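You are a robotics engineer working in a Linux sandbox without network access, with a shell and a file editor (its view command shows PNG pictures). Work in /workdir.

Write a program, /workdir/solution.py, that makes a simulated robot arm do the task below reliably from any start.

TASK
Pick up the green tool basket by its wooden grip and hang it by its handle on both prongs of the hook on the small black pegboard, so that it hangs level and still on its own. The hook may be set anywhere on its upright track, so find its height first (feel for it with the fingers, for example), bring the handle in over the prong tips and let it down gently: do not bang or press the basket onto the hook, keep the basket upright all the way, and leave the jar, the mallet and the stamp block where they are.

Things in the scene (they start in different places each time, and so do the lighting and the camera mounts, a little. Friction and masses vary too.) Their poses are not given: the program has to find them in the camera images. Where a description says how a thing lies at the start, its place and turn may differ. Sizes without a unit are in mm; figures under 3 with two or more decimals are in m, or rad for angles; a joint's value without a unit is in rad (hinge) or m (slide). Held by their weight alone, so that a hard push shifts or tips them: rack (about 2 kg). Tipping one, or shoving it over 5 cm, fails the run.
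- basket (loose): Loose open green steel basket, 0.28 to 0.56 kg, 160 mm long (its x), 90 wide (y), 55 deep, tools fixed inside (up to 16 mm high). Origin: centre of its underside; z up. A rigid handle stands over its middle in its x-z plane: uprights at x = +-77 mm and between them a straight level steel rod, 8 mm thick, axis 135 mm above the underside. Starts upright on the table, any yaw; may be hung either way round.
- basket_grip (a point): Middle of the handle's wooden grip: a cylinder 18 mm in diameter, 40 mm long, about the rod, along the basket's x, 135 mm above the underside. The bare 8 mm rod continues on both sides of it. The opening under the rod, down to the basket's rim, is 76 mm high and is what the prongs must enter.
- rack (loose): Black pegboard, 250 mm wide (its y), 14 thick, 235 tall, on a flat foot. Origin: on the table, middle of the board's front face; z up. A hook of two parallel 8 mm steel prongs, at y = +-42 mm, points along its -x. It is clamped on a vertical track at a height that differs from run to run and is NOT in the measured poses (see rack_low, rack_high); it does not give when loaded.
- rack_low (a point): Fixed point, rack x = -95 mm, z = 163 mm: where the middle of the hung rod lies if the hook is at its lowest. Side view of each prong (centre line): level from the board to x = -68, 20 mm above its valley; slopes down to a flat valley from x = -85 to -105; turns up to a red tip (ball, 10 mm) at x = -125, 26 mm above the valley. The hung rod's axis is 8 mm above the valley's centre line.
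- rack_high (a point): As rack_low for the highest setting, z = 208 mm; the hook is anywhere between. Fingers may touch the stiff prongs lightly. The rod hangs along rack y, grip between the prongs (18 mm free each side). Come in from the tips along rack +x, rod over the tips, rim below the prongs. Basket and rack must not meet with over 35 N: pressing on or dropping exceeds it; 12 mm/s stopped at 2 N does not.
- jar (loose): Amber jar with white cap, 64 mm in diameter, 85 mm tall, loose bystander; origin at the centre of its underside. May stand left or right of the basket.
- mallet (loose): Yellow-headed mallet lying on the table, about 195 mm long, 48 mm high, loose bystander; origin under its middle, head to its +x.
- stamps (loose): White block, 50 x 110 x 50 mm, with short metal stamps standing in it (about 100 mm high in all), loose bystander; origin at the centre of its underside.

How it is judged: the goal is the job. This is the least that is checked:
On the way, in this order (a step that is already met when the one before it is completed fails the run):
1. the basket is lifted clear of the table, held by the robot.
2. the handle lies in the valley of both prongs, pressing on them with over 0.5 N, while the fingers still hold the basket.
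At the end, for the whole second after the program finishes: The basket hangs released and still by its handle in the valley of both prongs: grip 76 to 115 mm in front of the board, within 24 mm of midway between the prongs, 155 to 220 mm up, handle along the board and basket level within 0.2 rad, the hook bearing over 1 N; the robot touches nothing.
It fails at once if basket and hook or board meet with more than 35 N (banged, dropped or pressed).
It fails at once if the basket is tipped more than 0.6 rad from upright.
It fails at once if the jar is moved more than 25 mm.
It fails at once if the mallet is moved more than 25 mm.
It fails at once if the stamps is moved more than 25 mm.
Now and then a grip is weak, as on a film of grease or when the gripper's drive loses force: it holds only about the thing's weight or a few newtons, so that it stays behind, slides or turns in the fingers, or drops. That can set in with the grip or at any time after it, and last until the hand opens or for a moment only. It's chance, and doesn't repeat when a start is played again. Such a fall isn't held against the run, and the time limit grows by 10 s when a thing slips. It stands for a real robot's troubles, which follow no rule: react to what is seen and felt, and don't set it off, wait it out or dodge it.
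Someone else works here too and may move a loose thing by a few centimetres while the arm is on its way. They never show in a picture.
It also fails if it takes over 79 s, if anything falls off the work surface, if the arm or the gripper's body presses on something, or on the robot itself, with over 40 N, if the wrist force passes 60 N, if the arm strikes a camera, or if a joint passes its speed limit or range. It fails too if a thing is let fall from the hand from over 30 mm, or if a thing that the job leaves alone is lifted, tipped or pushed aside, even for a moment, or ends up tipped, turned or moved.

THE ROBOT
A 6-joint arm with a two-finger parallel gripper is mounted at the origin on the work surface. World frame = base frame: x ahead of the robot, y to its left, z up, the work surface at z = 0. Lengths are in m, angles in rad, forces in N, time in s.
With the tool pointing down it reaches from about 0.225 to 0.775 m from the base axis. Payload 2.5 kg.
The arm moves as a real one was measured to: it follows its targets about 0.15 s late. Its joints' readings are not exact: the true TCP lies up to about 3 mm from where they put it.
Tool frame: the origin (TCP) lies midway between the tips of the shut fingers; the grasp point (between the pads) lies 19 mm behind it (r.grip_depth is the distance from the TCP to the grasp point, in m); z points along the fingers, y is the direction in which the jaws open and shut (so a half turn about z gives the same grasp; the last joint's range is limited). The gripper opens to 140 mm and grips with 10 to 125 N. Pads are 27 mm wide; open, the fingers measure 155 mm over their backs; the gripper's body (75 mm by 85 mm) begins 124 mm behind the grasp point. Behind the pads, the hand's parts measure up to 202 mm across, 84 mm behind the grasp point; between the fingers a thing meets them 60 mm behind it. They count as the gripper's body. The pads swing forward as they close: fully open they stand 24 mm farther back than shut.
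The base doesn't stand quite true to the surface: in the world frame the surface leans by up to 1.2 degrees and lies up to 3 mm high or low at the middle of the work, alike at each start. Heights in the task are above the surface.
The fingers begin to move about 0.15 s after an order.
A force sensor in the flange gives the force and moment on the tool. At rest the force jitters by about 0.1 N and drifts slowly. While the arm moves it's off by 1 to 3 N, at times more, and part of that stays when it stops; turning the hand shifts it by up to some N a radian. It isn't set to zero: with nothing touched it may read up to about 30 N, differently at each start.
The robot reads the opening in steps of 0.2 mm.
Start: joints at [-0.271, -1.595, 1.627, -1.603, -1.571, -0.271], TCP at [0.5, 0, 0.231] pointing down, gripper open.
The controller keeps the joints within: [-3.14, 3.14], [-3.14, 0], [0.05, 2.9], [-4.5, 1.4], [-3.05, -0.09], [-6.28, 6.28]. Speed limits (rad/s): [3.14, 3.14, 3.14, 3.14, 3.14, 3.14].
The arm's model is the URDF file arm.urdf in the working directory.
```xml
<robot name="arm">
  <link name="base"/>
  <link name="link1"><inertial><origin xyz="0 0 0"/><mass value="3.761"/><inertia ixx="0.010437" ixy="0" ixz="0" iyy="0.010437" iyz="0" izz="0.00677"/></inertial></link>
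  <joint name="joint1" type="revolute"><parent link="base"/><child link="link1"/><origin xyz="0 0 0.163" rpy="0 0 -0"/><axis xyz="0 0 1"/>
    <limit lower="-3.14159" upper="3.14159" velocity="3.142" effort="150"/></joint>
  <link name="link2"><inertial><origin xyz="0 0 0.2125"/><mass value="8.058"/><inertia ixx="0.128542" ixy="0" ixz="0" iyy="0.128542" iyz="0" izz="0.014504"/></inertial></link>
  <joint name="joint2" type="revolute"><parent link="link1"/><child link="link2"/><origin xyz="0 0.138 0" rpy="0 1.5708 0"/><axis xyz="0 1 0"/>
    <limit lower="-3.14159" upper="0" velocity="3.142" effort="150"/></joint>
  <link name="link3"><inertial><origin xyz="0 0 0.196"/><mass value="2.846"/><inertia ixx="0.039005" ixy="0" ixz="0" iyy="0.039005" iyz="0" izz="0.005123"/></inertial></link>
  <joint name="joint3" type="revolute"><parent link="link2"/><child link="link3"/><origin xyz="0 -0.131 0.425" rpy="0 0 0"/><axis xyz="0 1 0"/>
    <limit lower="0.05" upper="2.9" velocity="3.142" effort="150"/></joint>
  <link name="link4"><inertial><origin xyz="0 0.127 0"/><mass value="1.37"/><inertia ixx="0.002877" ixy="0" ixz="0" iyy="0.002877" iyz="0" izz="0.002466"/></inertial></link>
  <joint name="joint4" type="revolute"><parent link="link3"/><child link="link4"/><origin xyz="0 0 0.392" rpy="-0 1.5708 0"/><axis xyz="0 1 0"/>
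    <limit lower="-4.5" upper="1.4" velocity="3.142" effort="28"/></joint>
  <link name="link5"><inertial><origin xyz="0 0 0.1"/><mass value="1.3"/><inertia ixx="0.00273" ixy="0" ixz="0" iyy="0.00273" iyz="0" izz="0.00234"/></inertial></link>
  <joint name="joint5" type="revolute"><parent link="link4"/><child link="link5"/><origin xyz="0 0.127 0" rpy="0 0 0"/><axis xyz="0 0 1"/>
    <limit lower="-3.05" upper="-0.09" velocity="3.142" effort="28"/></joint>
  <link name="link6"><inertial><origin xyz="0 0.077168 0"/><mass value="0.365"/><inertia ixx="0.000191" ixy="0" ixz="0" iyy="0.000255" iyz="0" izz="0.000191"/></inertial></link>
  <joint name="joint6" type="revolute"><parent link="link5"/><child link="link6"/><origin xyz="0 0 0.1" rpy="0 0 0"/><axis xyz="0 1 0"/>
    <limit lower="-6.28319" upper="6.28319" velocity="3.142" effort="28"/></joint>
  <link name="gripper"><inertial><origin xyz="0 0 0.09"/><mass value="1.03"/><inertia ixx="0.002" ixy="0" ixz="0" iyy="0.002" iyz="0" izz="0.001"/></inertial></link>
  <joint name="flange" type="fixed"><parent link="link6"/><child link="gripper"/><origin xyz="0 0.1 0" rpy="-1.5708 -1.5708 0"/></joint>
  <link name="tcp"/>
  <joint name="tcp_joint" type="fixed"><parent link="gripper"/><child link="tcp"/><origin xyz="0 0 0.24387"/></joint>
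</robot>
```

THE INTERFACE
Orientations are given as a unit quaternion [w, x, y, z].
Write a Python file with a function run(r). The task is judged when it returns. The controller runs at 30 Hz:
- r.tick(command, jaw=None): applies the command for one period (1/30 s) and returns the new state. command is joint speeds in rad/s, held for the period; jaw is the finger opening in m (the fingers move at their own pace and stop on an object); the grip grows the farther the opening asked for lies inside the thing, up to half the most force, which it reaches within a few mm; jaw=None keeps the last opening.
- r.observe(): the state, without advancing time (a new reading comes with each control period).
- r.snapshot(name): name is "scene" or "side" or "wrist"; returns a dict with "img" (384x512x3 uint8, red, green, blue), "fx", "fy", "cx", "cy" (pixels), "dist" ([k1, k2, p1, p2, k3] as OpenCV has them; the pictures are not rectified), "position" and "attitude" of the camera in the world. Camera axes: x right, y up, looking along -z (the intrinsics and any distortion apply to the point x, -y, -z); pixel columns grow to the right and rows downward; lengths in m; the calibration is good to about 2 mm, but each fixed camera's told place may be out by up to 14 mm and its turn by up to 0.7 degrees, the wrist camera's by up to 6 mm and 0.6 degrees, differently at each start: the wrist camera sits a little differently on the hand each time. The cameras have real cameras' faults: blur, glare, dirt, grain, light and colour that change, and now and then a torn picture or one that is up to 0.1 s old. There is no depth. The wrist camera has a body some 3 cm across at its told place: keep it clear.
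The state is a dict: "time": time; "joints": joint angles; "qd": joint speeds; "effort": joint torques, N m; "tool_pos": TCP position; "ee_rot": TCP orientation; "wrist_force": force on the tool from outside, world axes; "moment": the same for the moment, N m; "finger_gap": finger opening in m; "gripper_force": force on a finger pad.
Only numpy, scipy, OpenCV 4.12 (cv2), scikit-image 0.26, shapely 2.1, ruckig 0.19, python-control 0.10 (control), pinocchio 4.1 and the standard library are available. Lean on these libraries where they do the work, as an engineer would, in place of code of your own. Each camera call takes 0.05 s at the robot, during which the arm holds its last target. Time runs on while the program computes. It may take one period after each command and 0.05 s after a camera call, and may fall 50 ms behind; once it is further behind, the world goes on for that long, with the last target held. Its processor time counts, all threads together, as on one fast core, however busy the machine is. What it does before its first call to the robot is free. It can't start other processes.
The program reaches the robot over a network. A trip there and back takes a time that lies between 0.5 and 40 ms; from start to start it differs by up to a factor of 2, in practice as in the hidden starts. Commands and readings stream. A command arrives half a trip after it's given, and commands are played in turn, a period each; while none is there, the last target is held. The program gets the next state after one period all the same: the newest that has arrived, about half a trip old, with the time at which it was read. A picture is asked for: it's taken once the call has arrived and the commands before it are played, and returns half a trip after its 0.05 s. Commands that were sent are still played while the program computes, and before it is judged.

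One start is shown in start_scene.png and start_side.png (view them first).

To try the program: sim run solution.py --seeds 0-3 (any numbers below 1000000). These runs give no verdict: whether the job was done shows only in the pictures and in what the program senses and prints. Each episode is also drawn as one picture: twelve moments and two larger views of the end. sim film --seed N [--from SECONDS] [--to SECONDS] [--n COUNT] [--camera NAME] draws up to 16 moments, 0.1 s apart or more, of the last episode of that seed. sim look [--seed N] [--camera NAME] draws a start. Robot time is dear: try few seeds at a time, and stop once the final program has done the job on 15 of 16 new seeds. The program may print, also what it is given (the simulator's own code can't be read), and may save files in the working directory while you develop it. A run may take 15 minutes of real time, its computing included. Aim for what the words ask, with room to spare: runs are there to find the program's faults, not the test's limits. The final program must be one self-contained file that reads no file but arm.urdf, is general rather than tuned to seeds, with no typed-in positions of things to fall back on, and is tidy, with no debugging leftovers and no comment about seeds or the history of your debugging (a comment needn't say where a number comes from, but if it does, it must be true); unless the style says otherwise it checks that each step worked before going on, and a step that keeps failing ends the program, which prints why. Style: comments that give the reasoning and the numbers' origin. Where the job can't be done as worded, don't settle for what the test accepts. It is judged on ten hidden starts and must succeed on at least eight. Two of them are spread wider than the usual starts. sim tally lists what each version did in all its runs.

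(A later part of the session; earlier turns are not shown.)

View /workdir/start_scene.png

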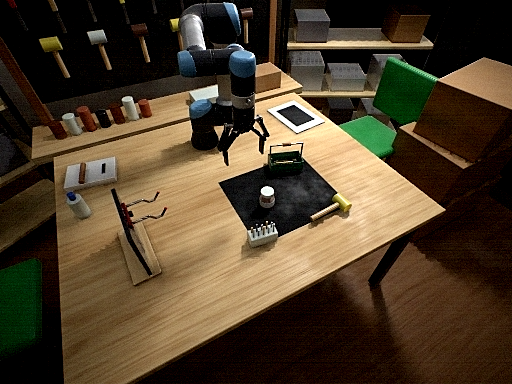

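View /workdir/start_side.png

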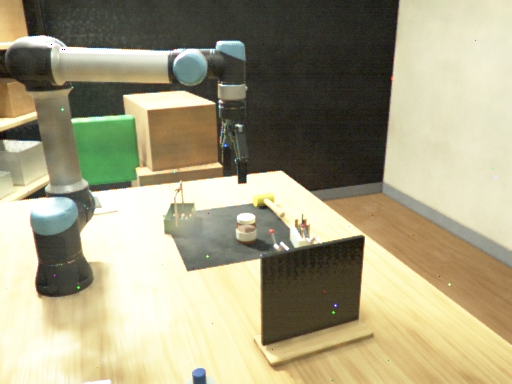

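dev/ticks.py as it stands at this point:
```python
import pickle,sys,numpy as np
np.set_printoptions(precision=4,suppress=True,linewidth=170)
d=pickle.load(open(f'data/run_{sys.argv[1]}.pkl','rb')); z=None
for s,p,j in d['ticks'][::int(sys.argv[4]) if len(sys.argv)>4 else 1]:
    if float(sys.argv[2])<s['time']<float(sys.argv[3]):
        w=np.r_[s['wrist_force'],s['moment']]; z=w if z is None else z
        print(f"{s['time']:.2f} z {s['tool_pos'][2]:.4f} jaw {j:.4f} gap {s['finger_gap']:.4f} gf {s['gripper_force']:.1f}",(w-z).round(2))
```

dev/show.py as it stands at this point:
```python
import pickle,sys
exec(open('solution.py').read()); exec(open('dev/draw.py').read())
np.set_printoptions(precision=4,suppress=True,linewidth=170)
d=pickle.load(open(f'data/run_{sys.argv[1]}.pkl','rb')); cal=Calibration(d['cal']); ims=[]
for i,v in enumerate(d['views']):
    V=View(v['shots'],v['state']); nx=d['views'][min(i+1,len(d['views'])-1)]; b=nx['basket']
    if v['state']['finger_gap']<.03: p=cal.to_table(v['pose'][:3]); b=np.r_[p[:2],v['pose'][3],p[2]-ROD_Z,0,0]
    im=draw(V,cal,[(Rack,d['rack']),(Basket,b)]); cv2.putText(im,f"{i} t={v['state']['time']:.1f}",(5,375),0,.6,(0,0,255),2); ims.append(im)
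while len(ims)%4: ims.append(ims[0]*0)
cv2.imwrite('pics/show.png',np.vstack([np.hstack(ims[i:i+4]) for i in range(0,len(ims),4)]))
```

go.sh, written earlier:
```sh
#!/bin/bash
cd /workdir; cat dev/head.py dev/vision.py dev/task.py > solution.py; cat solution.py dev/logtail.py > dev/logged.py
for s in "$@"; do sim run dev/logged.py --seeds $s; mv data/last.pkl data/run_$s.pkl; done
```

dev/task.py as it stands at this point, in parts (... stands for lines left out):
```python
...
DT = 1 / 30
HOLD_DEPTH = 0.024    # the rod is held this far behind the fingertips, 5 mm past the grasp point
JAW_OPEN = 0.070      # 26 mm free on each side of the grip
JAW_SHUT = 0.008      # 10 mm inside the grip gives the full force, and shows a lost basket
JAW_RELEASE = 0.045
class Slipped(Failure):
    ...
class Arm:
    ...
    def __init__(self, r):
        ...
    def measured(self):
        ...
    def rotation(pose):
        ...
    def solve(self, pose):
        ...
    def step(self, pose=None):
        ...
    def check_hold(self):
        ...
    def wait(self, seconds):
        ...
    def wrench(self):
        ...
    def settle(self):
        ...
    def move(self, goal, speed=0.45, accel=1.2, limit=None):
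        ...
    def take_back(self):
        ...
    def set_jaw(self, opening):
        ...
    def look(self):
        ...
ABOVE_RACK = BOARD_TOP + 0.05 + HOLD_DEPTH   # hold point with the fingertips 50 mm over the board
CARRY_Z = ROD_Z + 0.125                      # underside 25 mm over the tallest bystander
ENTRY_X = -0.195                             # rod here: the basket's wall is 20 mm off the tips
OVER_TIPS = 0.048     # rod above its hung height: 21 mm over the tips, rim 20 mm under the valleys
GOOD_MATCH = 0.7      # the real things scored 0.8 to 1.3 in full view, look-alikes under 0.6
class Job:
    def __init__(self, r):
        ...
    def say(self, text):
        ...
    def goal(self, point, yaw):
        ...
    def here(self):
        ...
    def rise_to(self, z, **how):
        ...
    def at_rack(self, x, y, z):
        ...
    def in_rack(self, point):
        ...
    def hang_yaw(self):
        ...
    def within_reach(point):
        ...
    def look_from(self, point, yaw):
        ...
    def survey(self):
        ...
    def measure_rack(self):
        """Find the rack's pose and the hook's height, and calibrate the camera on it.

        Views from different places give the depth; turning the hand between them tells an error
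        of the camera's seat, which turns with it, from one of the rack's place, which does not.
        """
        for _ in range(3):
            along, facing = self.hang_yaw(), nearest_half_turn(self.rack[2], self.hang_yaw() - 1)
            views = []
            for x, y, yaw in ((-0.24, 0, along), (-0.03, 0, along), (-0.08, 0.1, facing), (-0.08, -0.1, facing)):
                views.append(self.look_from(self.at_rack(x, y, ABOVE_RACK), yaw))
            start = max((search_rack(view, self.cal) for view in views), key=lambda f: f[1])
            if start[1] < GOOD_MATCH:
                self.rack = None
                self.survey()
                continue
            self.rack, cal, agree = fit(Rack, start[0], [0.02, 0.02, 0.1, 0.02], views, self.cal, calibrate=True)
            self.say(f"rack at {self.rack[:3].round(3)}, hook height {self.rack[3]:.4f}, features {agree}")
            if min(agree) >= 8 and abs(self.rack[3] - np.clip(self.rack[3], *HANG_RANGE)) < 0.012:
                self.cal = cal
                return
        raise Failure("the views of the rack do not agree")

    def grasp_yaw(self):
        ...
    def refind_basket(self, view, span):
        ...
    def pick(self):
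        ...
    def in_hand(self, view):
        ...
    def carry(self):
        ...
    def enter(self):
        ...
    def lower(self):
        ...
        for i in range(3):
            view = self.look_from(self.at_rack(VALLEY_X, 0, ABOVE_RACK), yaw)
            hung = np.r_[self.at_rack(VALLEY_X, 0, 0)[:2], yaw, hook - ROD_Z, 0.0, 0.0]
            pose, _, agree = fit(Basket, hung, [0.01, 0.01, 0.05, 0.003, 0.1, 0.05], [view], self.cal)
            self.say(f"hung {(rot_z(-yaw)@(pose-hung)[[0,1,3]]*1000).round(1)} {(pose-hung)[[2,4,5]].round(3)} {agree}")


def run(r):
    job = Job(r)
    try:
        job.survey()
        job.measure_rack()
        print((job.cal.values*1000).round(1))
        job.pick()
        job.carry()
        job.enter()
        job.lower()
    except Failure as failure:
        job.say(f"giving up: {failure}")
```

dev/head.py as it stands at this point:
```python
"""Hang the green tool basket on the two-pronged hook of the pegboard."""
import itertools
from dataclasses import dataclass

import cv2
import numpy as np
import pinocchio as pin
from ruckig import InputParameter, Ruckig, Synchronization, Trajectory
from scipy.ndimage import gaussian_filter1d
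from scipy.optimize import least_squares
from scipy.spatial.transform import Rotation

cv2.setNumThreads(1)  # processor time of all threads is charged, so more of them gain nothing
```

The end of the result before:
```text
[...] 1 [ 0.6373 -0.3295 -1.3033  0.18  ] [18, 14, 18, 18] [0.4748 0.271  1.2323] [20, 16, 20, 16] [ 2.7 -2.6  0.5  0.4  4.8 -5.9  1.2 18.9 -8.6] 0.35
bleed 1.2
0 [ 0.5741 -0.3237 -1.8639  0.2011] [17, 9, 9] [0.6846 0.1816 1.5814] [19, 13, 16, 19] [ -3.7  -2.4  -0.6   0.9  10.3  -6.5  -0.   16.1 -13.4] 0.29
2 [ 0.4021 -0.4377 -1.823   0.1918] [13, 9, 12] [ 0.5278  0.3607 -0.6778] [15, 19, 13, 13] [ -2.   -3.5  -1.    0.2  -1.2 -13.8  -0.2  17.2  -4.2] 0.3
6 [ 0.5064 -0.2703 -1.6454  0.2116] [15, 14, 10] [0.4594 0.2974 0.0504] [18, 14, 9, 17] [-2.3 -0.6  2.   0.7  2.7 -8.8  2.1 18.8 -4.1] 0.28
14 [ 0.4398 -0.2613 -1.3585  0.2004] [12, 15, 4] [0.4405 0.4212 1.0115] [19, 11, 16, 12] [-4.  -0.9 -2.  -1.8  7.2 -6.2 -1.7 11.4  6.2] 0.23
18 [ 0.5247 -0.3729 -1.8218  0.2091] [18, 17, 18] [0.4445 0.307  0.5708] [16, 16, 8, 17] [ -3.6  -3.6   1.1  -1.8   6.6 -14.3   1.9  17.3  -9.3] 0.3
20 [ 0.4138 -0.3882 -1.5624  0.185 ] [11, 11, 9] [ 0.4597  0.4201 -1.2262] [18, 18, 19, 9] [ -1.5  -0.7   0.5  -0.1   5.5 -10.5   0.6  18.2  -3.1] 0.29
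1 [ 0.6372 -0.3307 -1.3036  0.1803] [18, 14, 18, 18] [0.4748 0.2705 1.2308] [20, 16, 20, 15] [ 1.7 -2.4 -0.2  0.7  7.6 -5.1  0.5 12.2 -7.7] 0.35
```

```bash
cd /workdir; python3 - <<'E'
s=open('dev/task.py').read()
a=s.index("            self.rack, cal, agree = fit(Rack"); b=s.index("def run(r)")
s=s[:a]+'''            seen = Sighting(Rack, start[0], [0.02, 0.02, 0.1, 0.02], views)
            cal = fit([seen], self.cal, calibrate=True)
            self.rack = seen.pose
            if min(seen.agree) >= 8 and abs(self.rack[3] - np.clip(self.rack[3], *HANG_RANGE)) < 0.012:
                self.cal, self.rack_seen = cal, seen
                return
            self.say(f"the views of the rack disagree ({seen.agree} features fit)")
        raise Failure("the rack could not be measured")

    def grasp_yaw(self):
        return nearest_half_turn(self.basket[2], self.hang_yaw())

    def measure_basket(self):
        """See the basket aslant and from above. With the rack, that also fixes the table's lean."""
        for _ in range(3):
            yaw = self.grasp_yaw()
            side = rot_z(yaw)[:, 1] * np.sign(rot_z(yaw)[:2, 1] @ (self.arm.pose - self.basket)[:2])
            over = np.r_[self.basket[:2], ABOVE_RACK]
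            views = [self.look_from(over + 0.2 * side, yaw), self.look_from(over, yaw)]
            pose, score = basket_near(self.basket, 0.072, views[1], self.cal)
            if score < GOOD_MATCH - 0.1:
                self.basket = None
                self.survey()
                continue
            rack = replace(self.rack_seen)
            seen = Sighting(Basket, pose, [0.02, 0.02, 0.1, 0, 0, 0], views)
            cal = fit([rack, seen], self.cal, calibrate=True)
            self.basket = seen.pose
            if min(seen.agree) >= 8:
                self.cal, self.rack = cal, rack.pose
                self.say(f"rack at {self.rack[:3].round(3)}, hook height {self.rack[3]:.4f} {rack.agree} {seen.agree} {(cal.values*1000).round(1)}")
                return
            self.say(f"the views of the basket disagree ({seen.agree} features fit)")
        raise Failure("the basket could not be measured")

    def basket_in(self, view, guess, span):
        """The basket's pose within `span` of a guess at the right height, or None."""
        pose, score = basket_near(guess, span, view, self.cal)
        seen = Sighting(Basket, pose, [0.01, 0.01, 0.1, 0, 0, 0], [view])
        fit([seen], self.cal)
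        self.say(f"basket at {seen.pose[:4].round(4)}, match {score:.2f}, features {seen.agree}")
        return seen.pose if score > GOOD_MATCH - 0.15 and seen.agree[0] >= 7 else None

    # -------------------------------------------------------------- picking up
    def grip_point(self, above=0.0):
        return np.r_[self.basket[:2], self.basket[3] + ROD_Z + above]

    def pick(self):
        arm = self.arm
        # Someone may move it meanwhile: go on only once a look from close by confirms its place.
        for _ in range(4):
            arm.move(self.goal(self.grip_point(HOLD_DEPTH + 0.03), self.grasp_yaw()))
            before, self.basket = self.basket, self.basket_in(arm.look(), self.basket, 0.048)
            if self.basket is None:
                raise Failure("lost sight of the basket")
            if np.hypot(*(self.basket - before)[:2]) < 0.008:
                break
        else:
            raise Failure("the basket does not stay put")
        if not arm.move(self.goal(self.grip_point(), self.grasp_yaw()), speed=0.08, accel=0.6, limit=10):
            raise Failure("the fingers met something on the way down to the grip")
        arm.settle()
        empty = arm.wait(0.2)
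        gap = arm.set_jaw(JAW_SHUT)
        if abs(gap - 2 * GRIP_R) > 0.004:
            raise Failure(f"the fingers closed to {gap * 1000:.0f} mm, which is not the grip")
        self.in_hand(arm.look())
        arm.holding = True
        arm.move(self.goal(self.grip_point(0.02), arm.pose[3]), speed=0.06, accel=0.4)
        view = arm.look()
        self.weight = empty[2] - arm.wait(0.2)[2]
        self.say(f"lifted, weight {self.weight:.1f} N {arm.state['gripper_force']:.1f}")
        self.in_hand(view)
        if arm.state["gripper_force"] < 30 or self.weight < 2:
            arm.move(self.goal(self.grip_point(), arm.pose[3]), speed=0.03, accel=0.4, limit=5)
            raise Slipped("weak")

    def in_hand(self, view):
        """Where the grip is from the hold point (hand's axes), and the basket's roll and pitch."""
        yaw = self.arm.pose[3]
        held = np.r_[self.here()[:2], yaw, self.here()[2] - ROD_Z, 0.0, 0.0]
        seen = Sighting(Basket, held, [0.008, 0.002, 0.01, 0.012, 0.06, 0.01], [view])
        fit([seen], self.cal)
        pose = seen.pose
        offset = rot_z(-yaw) @ (pose - held)[[0, 1, 3]]
        self.say(f"in hand {(offset*1000).round(1)} {(pose-held)[[2,4,5]].round(3)} {seen.agree} gf {self.arm.state['gripper_force']:.1f}")
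        return offset

    # -------------------------------------------------------------- hanging
    def carry(self):
        arm, yaw = self.arm, self.hang_yaw()
        self.rise_to(CARRY_Z, speed=0.25, accel=0.8)
        z = max(CARRY_Z, self.rack[3] + 0.09)
        back = -0.05 * rot_z(yaw)[:, 0]
        arm.move(self.goal(self.at_rack(ENTRY_X - 0.04, 0, z) + back, yaw), speed=0.3, accel=0.7)
        view = arm.look()
        self.in_hand(view)
        pose, score = search_rack(view, self.cal, self.rack[3])
        self.say(f"again {pose} {score}")
        seen = Sighting(Rack, self.rack, [0.01, 0.01, 0.05, 0], [view]); fit([seen], self.cal)
        self.say(f"again {(seen.pose-self.rack).round(4)} {seen.agree}")

    def enter(self):
        arm, yaw, hook = self.arm, self.hang_yaw(), self.rack[3]
        arm.move(self.goal(self.at_rack(ENTRY_X, 0, hook + 0.09), yaw), speed=0.15, accel=0.6)
        arm.settle()
        for x, z in ((ENTRY_X + 0.028, OVER_TIPS), (VALLEY_X, OVER_TIPS)):
            if not arm.move(self.goal(self.at_rack(x, 0, hook + z), yaw), speed=0.05, accel=0.4, limit=6):
                raise Failure("the basket met the hook on the way in")
        view = arm.look()
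        self.in_hand(view)
        seen = Sighting(Rack, self.rack, [0.01, 0.01, 0.05, 0], [view]); fit([seen], self.cal)
        self.say(f"again {(seen.pose-self.rack).round(4)} {seen.agree}")

    def lower(self):
        arm, yaw, hook = self.arm, self.hang_yaw(), self.rack[3]
        arm.move(self.goal(self.at_rack(VALLEY_X, 0, hook + 0.018), yaw), speed=0.03, accel=0.4, limit=4)
        arm.settle()
        zero = arm.wait(0.4)
        if arm.move(self.goal(self.at_rack(VALLEY_X, 0, hook - 0.02), yaw), speed=0.006, accel=0.2, limit=2):
            raise Failure("the handle did not meet the prongs")
        self.say(f"touch {self.here()[2]-hook:.4f}")
        for i in range(16):
            arm.wait(0.2)
            w = arm.wait(0.2) - zero
            m = w[3:] + np.cross([0, 0, 0.24387 - HOLD_DEPTH], w[:3])
            R = rot_z(-yaw)
            self.say(f"z {1000*(self.here()[2]-hook):.2f} F {(R@w[:3]).round(2)} M {(R@m).round(3)} raw {(R@w[3:]).round(3)}")
            if w[2] > 12: break
            arm.step(arm.pose - [0, 0, 0.0002, 0, 0, 0])
        arm.holding = False
        for jaw in np.linspace(0.012, 0.02, 45):
            arm.jaw = jaw
            arm.step()
        arm.set_jaw(JAW_RELEASE)
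        self.rise_to(ABOVE_RACK, speed=0.15)
        for i in range(4):
            view = self.look_from(self.at_rack(VALLEY_X, 0, ABOVE_RACK), yaw)
            hung = np.r_[self.at_rack(VALLEY_X, 0, 0)[:2], yaw, hook - ROD_Z, 0.0, 0.0]
            seen = Sighting(Basket, hung, [0.01, 0.01, 0.05, 0.003, 0.1, 0.05], [view]); fit([seen], self.cal); pose=seen.pose
            self.say(f"hung {(rot_z(-yaw)@(pose-hung)[[0,1,3]]*1000).round(1)} {(pose-hung)[[2,4,5]].round(3)} {seen.agree}")


def run(r):
    job = Job(r)
    try:
        job.survey()
        job.measure_rack()
        job.measure_basket()
        for i in range(3):
            try:
                job.pick()
                break
            except Slipped as e:
                job.say(str(e)); job.arm.holding = False; job.arm.set_jaw(JAW_OPEN)
        job.carry()
        job.enter()
        job.lower()
    except Failure as failure:
        job.say(f"giving up: {failure}")
'''
open('dev/task.py','w').write(s)
E
sed -i 's/from dataclasses import dataclass/from dataclasses import dataclass, replace/' dev/head.py; dev/go.sh 1 6
```

```text
seed 1: ran (40.34 s, 1.06 s of it while the program computed)
  peaks (forces smoothed over 0.04 s; joint_speed as a share of its limit): {'wrist_N': 8.38, 'joint_speed': 0.69}
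  printed:
     13.5 s  rack at [ 0.637 -0.329 -1.303], hook height 0.1798 [18, 14, 18, 18] [14, 20] [ 2.3 -3.4  0.7 -2.6  5.9 -6.3  1.5 18.5 -4.8]
     15.0 s  basket at [0.4744 0.2702 1.2266 0.    ], match 1.17, features [14]
     17.1 s  in hand [ 0.7 -5.2  1. ] [0.003 0.062 0.002] [7] gf 61.6
     18.2 s  lifted, weight 4.9 N 66.6
     18.2 s  in hand [ 0.7 -4.6 -3. ] [0.001 0.06  0.001] [7] gf 66.6
     21.3 s  in hand [-0.7 -3.8 -4.1] [-0.002  0.058  0.002] [7] gf 66.6
     21.3 s  again [ 0.63641956 -0.33122933 -1.27258562  0.17982419] 1.0631091594696045
     21.3 s  again [ 0.0001 -0.0008  0.0008  0.    ] [17]
     25.6 s  in hand [-0.6 -3.9 -5.9] [-0.003  0.054  0.002] [7] gf 66.6
     25.6 s  again [-0.0015  0.0016 -0.0158  0.    ] [9]
     30.7 s  touch -0.0011
     31.1 s  z -1.09 F [0.09 0.33 3.76] M [-0.042  0.038  0.006] raw [0.03  0.019 0.006]
     31.6 s  z -1.29 F [-0.08  0.27  4.96] M [0.056 0.081 0.005] raw [0.115 0.099 0.005]
     32.0 s  z -1.49 F [-0.6   0.82  6.26] M [0.037 0.069 0.013] raw [0.217 0.201 0.013]
     32.4 s  z -1.69 F [-0.97  1.11  7.37] M [0.08  0.088 0.004] raw [0.324 0.3   0.004]
     32.9 s  z -1.89 F [-1.57  1.46  8.64] M [0.12  0.06  0.011] raw [0.441 0.405 0.011]
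     33.3 s  z -2.09 F [-1.99  1.58  9.92] M [0.203 0.075 0.008] raw [0.551 0.512 0.008]
     33.7 s  z -2.29 F [-2.39  2.03 11.26] M [0.222 0.102 0.012] raw [0.668 0.629 0.012]
     34.2 s  z -2.49 F [-2.42  1.91 12.03] M [0.269 0.097 0.009] raw [0.69  0.63  0.009]
     38.3 s  hung [-0.3  1.2 -5.7] [ 0.005 -0.018 -0.006] [17]
     38.5 s  hung [ 0.6  1.2 -5.5] [ 0.006 -0.019  0.003] [18]
     38.7 s  hung [ 0.8  1.2 -5.5] [ 0.006 -0.019  0.005] [18]
     39.0 s  hung [ 0.3  1.2 -5.5] [ 0.005 -0.019 -0.   ] [18]
seed 1 drawn, picture: /workdir/pics/film_12_1.png
1 run
seed 6: ran (38.5 s, 0.97 s of it while the program computed)
  peaks (forces smoothed over 0.04 s; joint_speed as a share of its limit): {'wrist_N': 9.98, 'joint_speed': 0.71}
  printed:
     11.5 s  rack at [ 0.507 -0.272 -1.646], hook height 0.2105 [18, 16, 17, 17] [15, 18] [-2.6 -1.7  2.1 -1.6  4.8 -7.6  2.5 14.9 -3.7]
     12.9 s  basket at [0.4598 0.2947 0.0329 0.    ], match 0.99, features [15]
     14.9 s  in hand [ 1.4  0.1 -0.1] [ 0.002  0.007 -0.   ] [7] gf 61.9
     16.1 s  lifted, weight 4.2 N 61.3
     16.1 s  in hand [ 0.8 -0.1  0.4] [ 0.002  0.002 -0.   ] [7] gf 61.3
     19.0 s  in hand [ 0.6 -0.6 -3.9] [-0.001  0.016 -0.   ] [7] gf 61.3
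     19.0 s  again [ 0.50840158 -0.27149644 -1.65281324  0.21046612] 1.0819374322891235
     19.0 s  again [-0.0002 -0.0003 -0.0052  0.    ] [18]
     23.1 s  in hand [ 0.1 -0.5 -3.4] [ 0.005  0.013 -0.   ] [7] gf 61.3
     23.1 s  again [-0.0011  0.0013 -0.0126  0.    ] [9]
     29.1 s  touch -0.0059
     29.5 s  z -5.91 F [-0.47 -0.02  3.38] M [ 0.013 -0.093 -0.005] raw [ 0.008  0.011 -0.005]
     29.9 s  z -6.11 F [-0.72  0.21  4.64] M [ 0.03  -0.038 -0.   ] raw [ 0.077  0.121 -0.   ]
     30.3 s  z -6.31 F [-0.98  0.52  6.  ] M [ 0.039  0.045 -0.007] raw [ 0.153  0.261 -0.007]
     30.8 s  z -6.51 F [-1.56  0.72  7.66] M [ 0.079  0.07  -0.005] raw [ 0.237  0.412 -0.005]
     31.2 s  z -6.71 F [-1.87  1.07  9.11] M [ 0.066  0.112 -0.006] raw [ 0.301  0.523 -0.006]
     31.6 s  z -6.91 F [-2.34  1.43 10.53] M [ 0.05   0.096 -0.017] raw [ 0.365  0.611 -0.017]
     32.1 s  z -7.11 F [-2.63  1.53 11.54] M [ 0.087  0.089 -0.016] raw [ 0.425  0.667 -0.016]
     32.5 s  z -7.31 F [-2.69  1.7  12.86] M [ 0.136  0.139 -0.019] raw [ 0.509  0.731 -0.019]
     36.5 s  hung [ 1.8 -0.1 -3.3] [0.011 0.002 0.001] [19]
     36.7 s  hung [ 2.1 -0.2 -3.4] [0.011 0.003 0.003] [18]
     36.9 s  hung [ 1.9  0.3 -3.3] [ 0.008 -0.006  0.001] [18]
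     37.1 s  hung [ 2.1 -0.1 -3.1] [0.005 0.003 0.006] [18]
seed 6 drawn, picture: /workdir/pics/film_13_6.png
1 run
```

View /workdir/pics/film_12_1.png

```bash
cd /workdir; python3 dev/ticks.py 1 30.2 31 ; echo; python3 dev/ticks.py 1 34.1 36.4 2; python3 dev/show.py 6
```

View /workdir/pics/show.png

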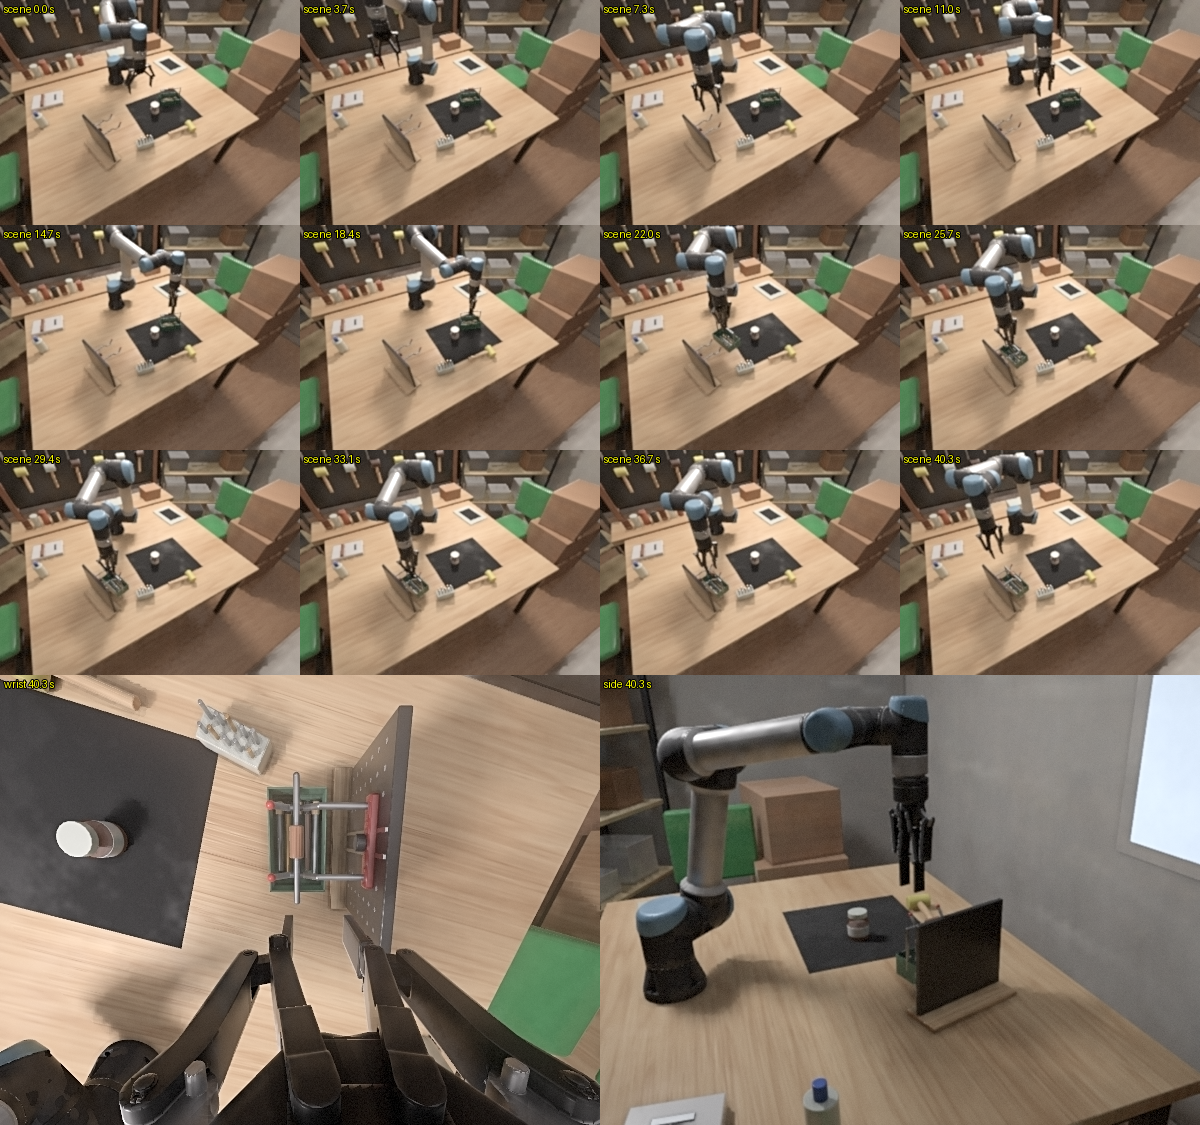

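```text
30.21 z 0.1550 jaw 0.0080 gap 0.0148 gf 66.6 [0. 0. 0. 0. 0. 0.]
30.24 z 0.1548 jaw 0.0080 gap 0.0148 gf 66.6 [ 0.06  0.4   0.11  0.01 -0.01 -0.01]
30.27 z 0.1546 jaw 0.0080 gap 0.0148 gf 66.6 [ 0.07 -0.26  0.35  0.01 -0.   -0.01]
30.31 z 0.1544 jaw 0.0080 gap 0.0148 gf 66.6 [-0.28 -0.21  0.44  0.01 -0.   -0.01]
30.34 z 0.1542 jaw 0.0080 gap 0.0148 gf 66.6 [-0.03  0.14  0.14 -0.   -0.01 -0.01]
30.38 z 0.1540 jaw 0.0080 gap 0.0148 gf 66.6 [ 0.44  0.06  0.69  0.   -0.02 -0.  ]
30.41 z 0.1538 jaw 0.0080 gap 0.0148 gf 66.6 [ 0.27  0.17  0.43 -0.   -0.01 -0.02]
30.44 z 0.1536 jaw 0.0080 gap 0.0148 gf 66.6 [ 0.7   0.05  0.56  0.01 -0.01 -0.  ]
30.48 z 0.1534 jaw 0.0080 gap 0.0148 gf 66.6 [ 0.67  0.35  0.65  0.01 -0.01 -0.  ]
30.51 z 0.1532 jaw 0.0080 gap 0.0148 gf 66.6 [ 0.62 -0.1   0.19  0.   -0.02 -0.01]
30.54 z 0.1530 jaw 0.0080 gap 0.0148 gf 66.6 [ 0.42 -0.1   0.39  0.01 -0.01 -0.02]
30.57 z 0.1528 jaw 0.0080 gap 0.0148 gf 66.6 [ 0.71 -0.15  0.15  0.02 -0.02  0.01]
30.61 z 0.1526 jaw 0.0080 gap 0.0148 gf 66.7 [ 0.07  0.45  1.53  0.02  0.02 -0.01]
30.64 z 0.1524 jaw 0.0080 gap 0.0148 gf 66.8 [-0.51  0.08  2.92  0.12  0.16 -0.01]
30.68 z 0.1523 jaw 0.0080 gap 0.0148 gf 67.0 [-0.39  0.4   3.9   0.16  0.24 -0.01]
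30.71 z 0.1523 jaw 0.0080 gap 0.0148 gf 67.1 [-0.97  0.54  5.63  0.21  0.32 -0.02]
30.74 z 0.1522 jaw 0.0080 gap 0.0148 gf 67.2 [-1.24  0.77  6.07  0.25  0.39  0.  ]
30.77 z 0.1522 jaw 0.0080 gap 0.0148 gf 67.2 [-1.13  0.58  5.73  0.2   0.33 -0.01]
30.81 z 0.1523 jaw 0.0080 gap 0.0148 gf 67.2 [-0.6   0.21  5.39  0.13  0.22 -0.01]
30.84 z 0.1523 jaw 0.0080 gap 0.0148 gf 67.2 [0.03 0.34 4.39 0.09 0.13 0.01]
30.88 z 0.1523 jaw 0.0080 gap 0.0148 gf 67.2 [ 0.01  0.21  4.42  0.06  0.09 -0.  ]
30.91 z 0.1523 jaw 0.0080 gap 0.0148 gf 67.1 [ 0.42  0.02  4.29  0.05  0.06 -0.01]
30.94 z 0.1523 jaw 0.0080 gap 0.0148 gf 67.1 [ 0.    0.23  3.74  0.03  0.04 -0.  ]
30.98 z 0.1523 jaw 0.0080 gap 0.0148 gf 67.1 [ 0.29  0.05  3.92  0.02  0.03 -0.01]

34.11 z 0.1517 jaw 0.0080 gap 0.0148 gf 67.8 [0. 0. 0. 0. 0. 0.]
34.17 z 0.1517 jaw 0.0080 gap 0.0148 gf 67.8 [ 0.08 -0.39  0.31  0.   -0.   -0.  ]
34.24 z 0.1517 jaw 0.0122 gap 0.0148 gf 67.8 [-0.   -0.25  0.57  0.01 -0.01 -0.01]
34.31 z 0.1517 jaw 0.0125 gap 0.0148 gf 67.8 [ 0.09 -0.38  0.1   0.   -0.01  0.01]
34.38 z 0.1517 jaw 0.0129 gap 0.0148 gf 67.8 [ 0.13 -0.58  0.26 -0.01 -0.02  0.  ]
34.44 z 0.1517 jaw 0.0133 gap 0.0148 gf 67.8 [ 0.17 -0.29  0.51  0.   -0.02 -0.02]
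34.51 z 0.1517 jaw 0.0136 gap 0.0148 gf 67.8 [ 0.32 -0.2   0.23 -0.01 -0.03 -0.01]
34.58 z 0.1517 jaw 0.0140 gap 0.0148 gf 67.8 [ 0.21 -0.2   0.49 -0.02 -0.03 -0.01]
34.64 z 0.1517 jaw 0.0144 gap 0.0148 gf 67.8 [ 0.54 -0.21  0.09 -0.01 -0.03 -0.  ]
34.71 z 0.1517 jaw 0.0147 gap 0.0148 gf 67.8 [-0.04 -0.66  0.23 -0.01 -0.04 -0.  ]
34.77 z 0.1517 jaw 0.0151 gap 0.0150 gf 66.4 [ 0.58 -0.09  0.06 -0.01 -0.06  0.  ]
34.84 z 0.1517 jaw 0.0155 gap 0.0152 gf 59.7 [ 0.47 -0.68 -0.26 -0.06 -0.1  -0.02]
34.91 z 0.1516 jaw 0.0158 gap 0.0155 gf 52.4 [ 0.51 -0.45 -0.51 -0.09 -0.15 -0.  ]
34.98 z 0.1516 jaw 0.0162 gap 0.0159 gf 45.1 [ 0.93 -0.6  -0.71 -0.11 -0.18 -0.01]
35.04 z 0.1516 jaw 0.0165 gap 0.0161 gf 38.3 [ 1.05 -0.5  -1.43 -0.12 -0.21 -0.  ]
35.11 z 0.1515 jaw 0.0169 gap 0.0164 gf 31.6 [ 0.8  -0.63 -1.5  -0.14 -0.25 -0.01]
35.17 z 0.1515 jaw 0.0173 gap 0.0168 gf 25.0 [ 1.38 -0.74 -1.77 -0.16 -0.29  0.  ]
35.24 z 0.1515 jaw 0.0176 gap 0.0170 gf 18.5 [ 1.01 -0.68 -1.98 -0.18 -0.32 -0.01]
35.31 z 0.1515 jaw 0.0180 gap 0.0172 gf 12.2 [ 1.19 -0.79 -2.4  -0.2  -0.34 -0.01]
35.38 z 0.1514 jaw 0.0184 gap 0.0177 gf 6.2 [ 1.71 -0.79 -2.63 -0.21 -0.39  0.  ]
35.44 z 0.1514 jaw 0.0187 gap 0.0179 gf 0.7 [ 2.36 -1.34 -5.09 -0.36 -0.66 -0.01]
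35.51 z 0.1511 jaw 0.0191 gap 0.0184 gf 0.0 [ 2.57 -1.84 -7.33 -0.49 -0.78 -0.02]
35.58 z 0.1510 jaw 0.0195 gap 0.0186 gf 0.0 [ 2.69 -1.36 -7.25 -0.49 -0.77 -0.02]
35.64 z 0.1510 jaw 0.0198 gap 0.0190 gf 0.0 [ 2.63 -1.59 -7.25 -0.48 -0.78 -0.  ]
35.71 z 0.1509 jaw 0.0450 gap 0.0195 gf 0.0 [ 2.45 -1.82 -7.26 -0.48 -0.78 -0.02]
35.77 z 0.1510 jaw 0.0450 gap 0.0197 gf 0.0 [ 2.54 -1.6  -7.73 -0.48 -0.79 -0.01]
35.84 z 0.1509 jaw 0.0450 gap 0.0224 gf 0.0 [ 2.64 -1.51 -7.64 -0.49 -0.78 -0.  ]
35.91 z 0.1509 jaw 0.0450 gap 0.0381 gf 0.0 [ 2.51 -1.54 -7.23 -0.48 -0.79 -0.01]
35.98 z 0.1510 jaw 0.0450 gap 0.0450 gf 0.0 [ 2.83 -1.31 -7.72 -0.49 -0.78 -0.01]
36.04 z 0.1510 jaw 0.0450 gap 0.0450 gf 0.0 [ 2.35 -1.39 -7.44 -0.48 -0.78 -0.01]
36.11 z 0.1510 jaw 0.0450 gap 0.0450 gf 0.0 [ 2.62 -1.71 -7.37 -0.49 -0.8  -0.02]
36.17 z 0.1510 jaw 0.0450 gap 0.0450 gf 0.0 [ 2.71 -1.68 -7.42 -0.49 -0.78 -0.01]
36.24 z 0.1515 jaw 0.0450 gap 0.0450 gf 0.0 [ 2.44 -1.39 -7.99 -0.48 -0.78 -0.  ]
36.31 z 0.1539 jaw 0.0450 gap 0.0450 gf 0.0 [ 3.06 -1.73 -9.32 -0.48 -0.78 -0.01]
36.38 z 0.1591 jaw 0.0450 gap 0.0450 gf 0.0 [ 3.04 -2.71 -7.97 -0.5  -0.78 -0.01]
```

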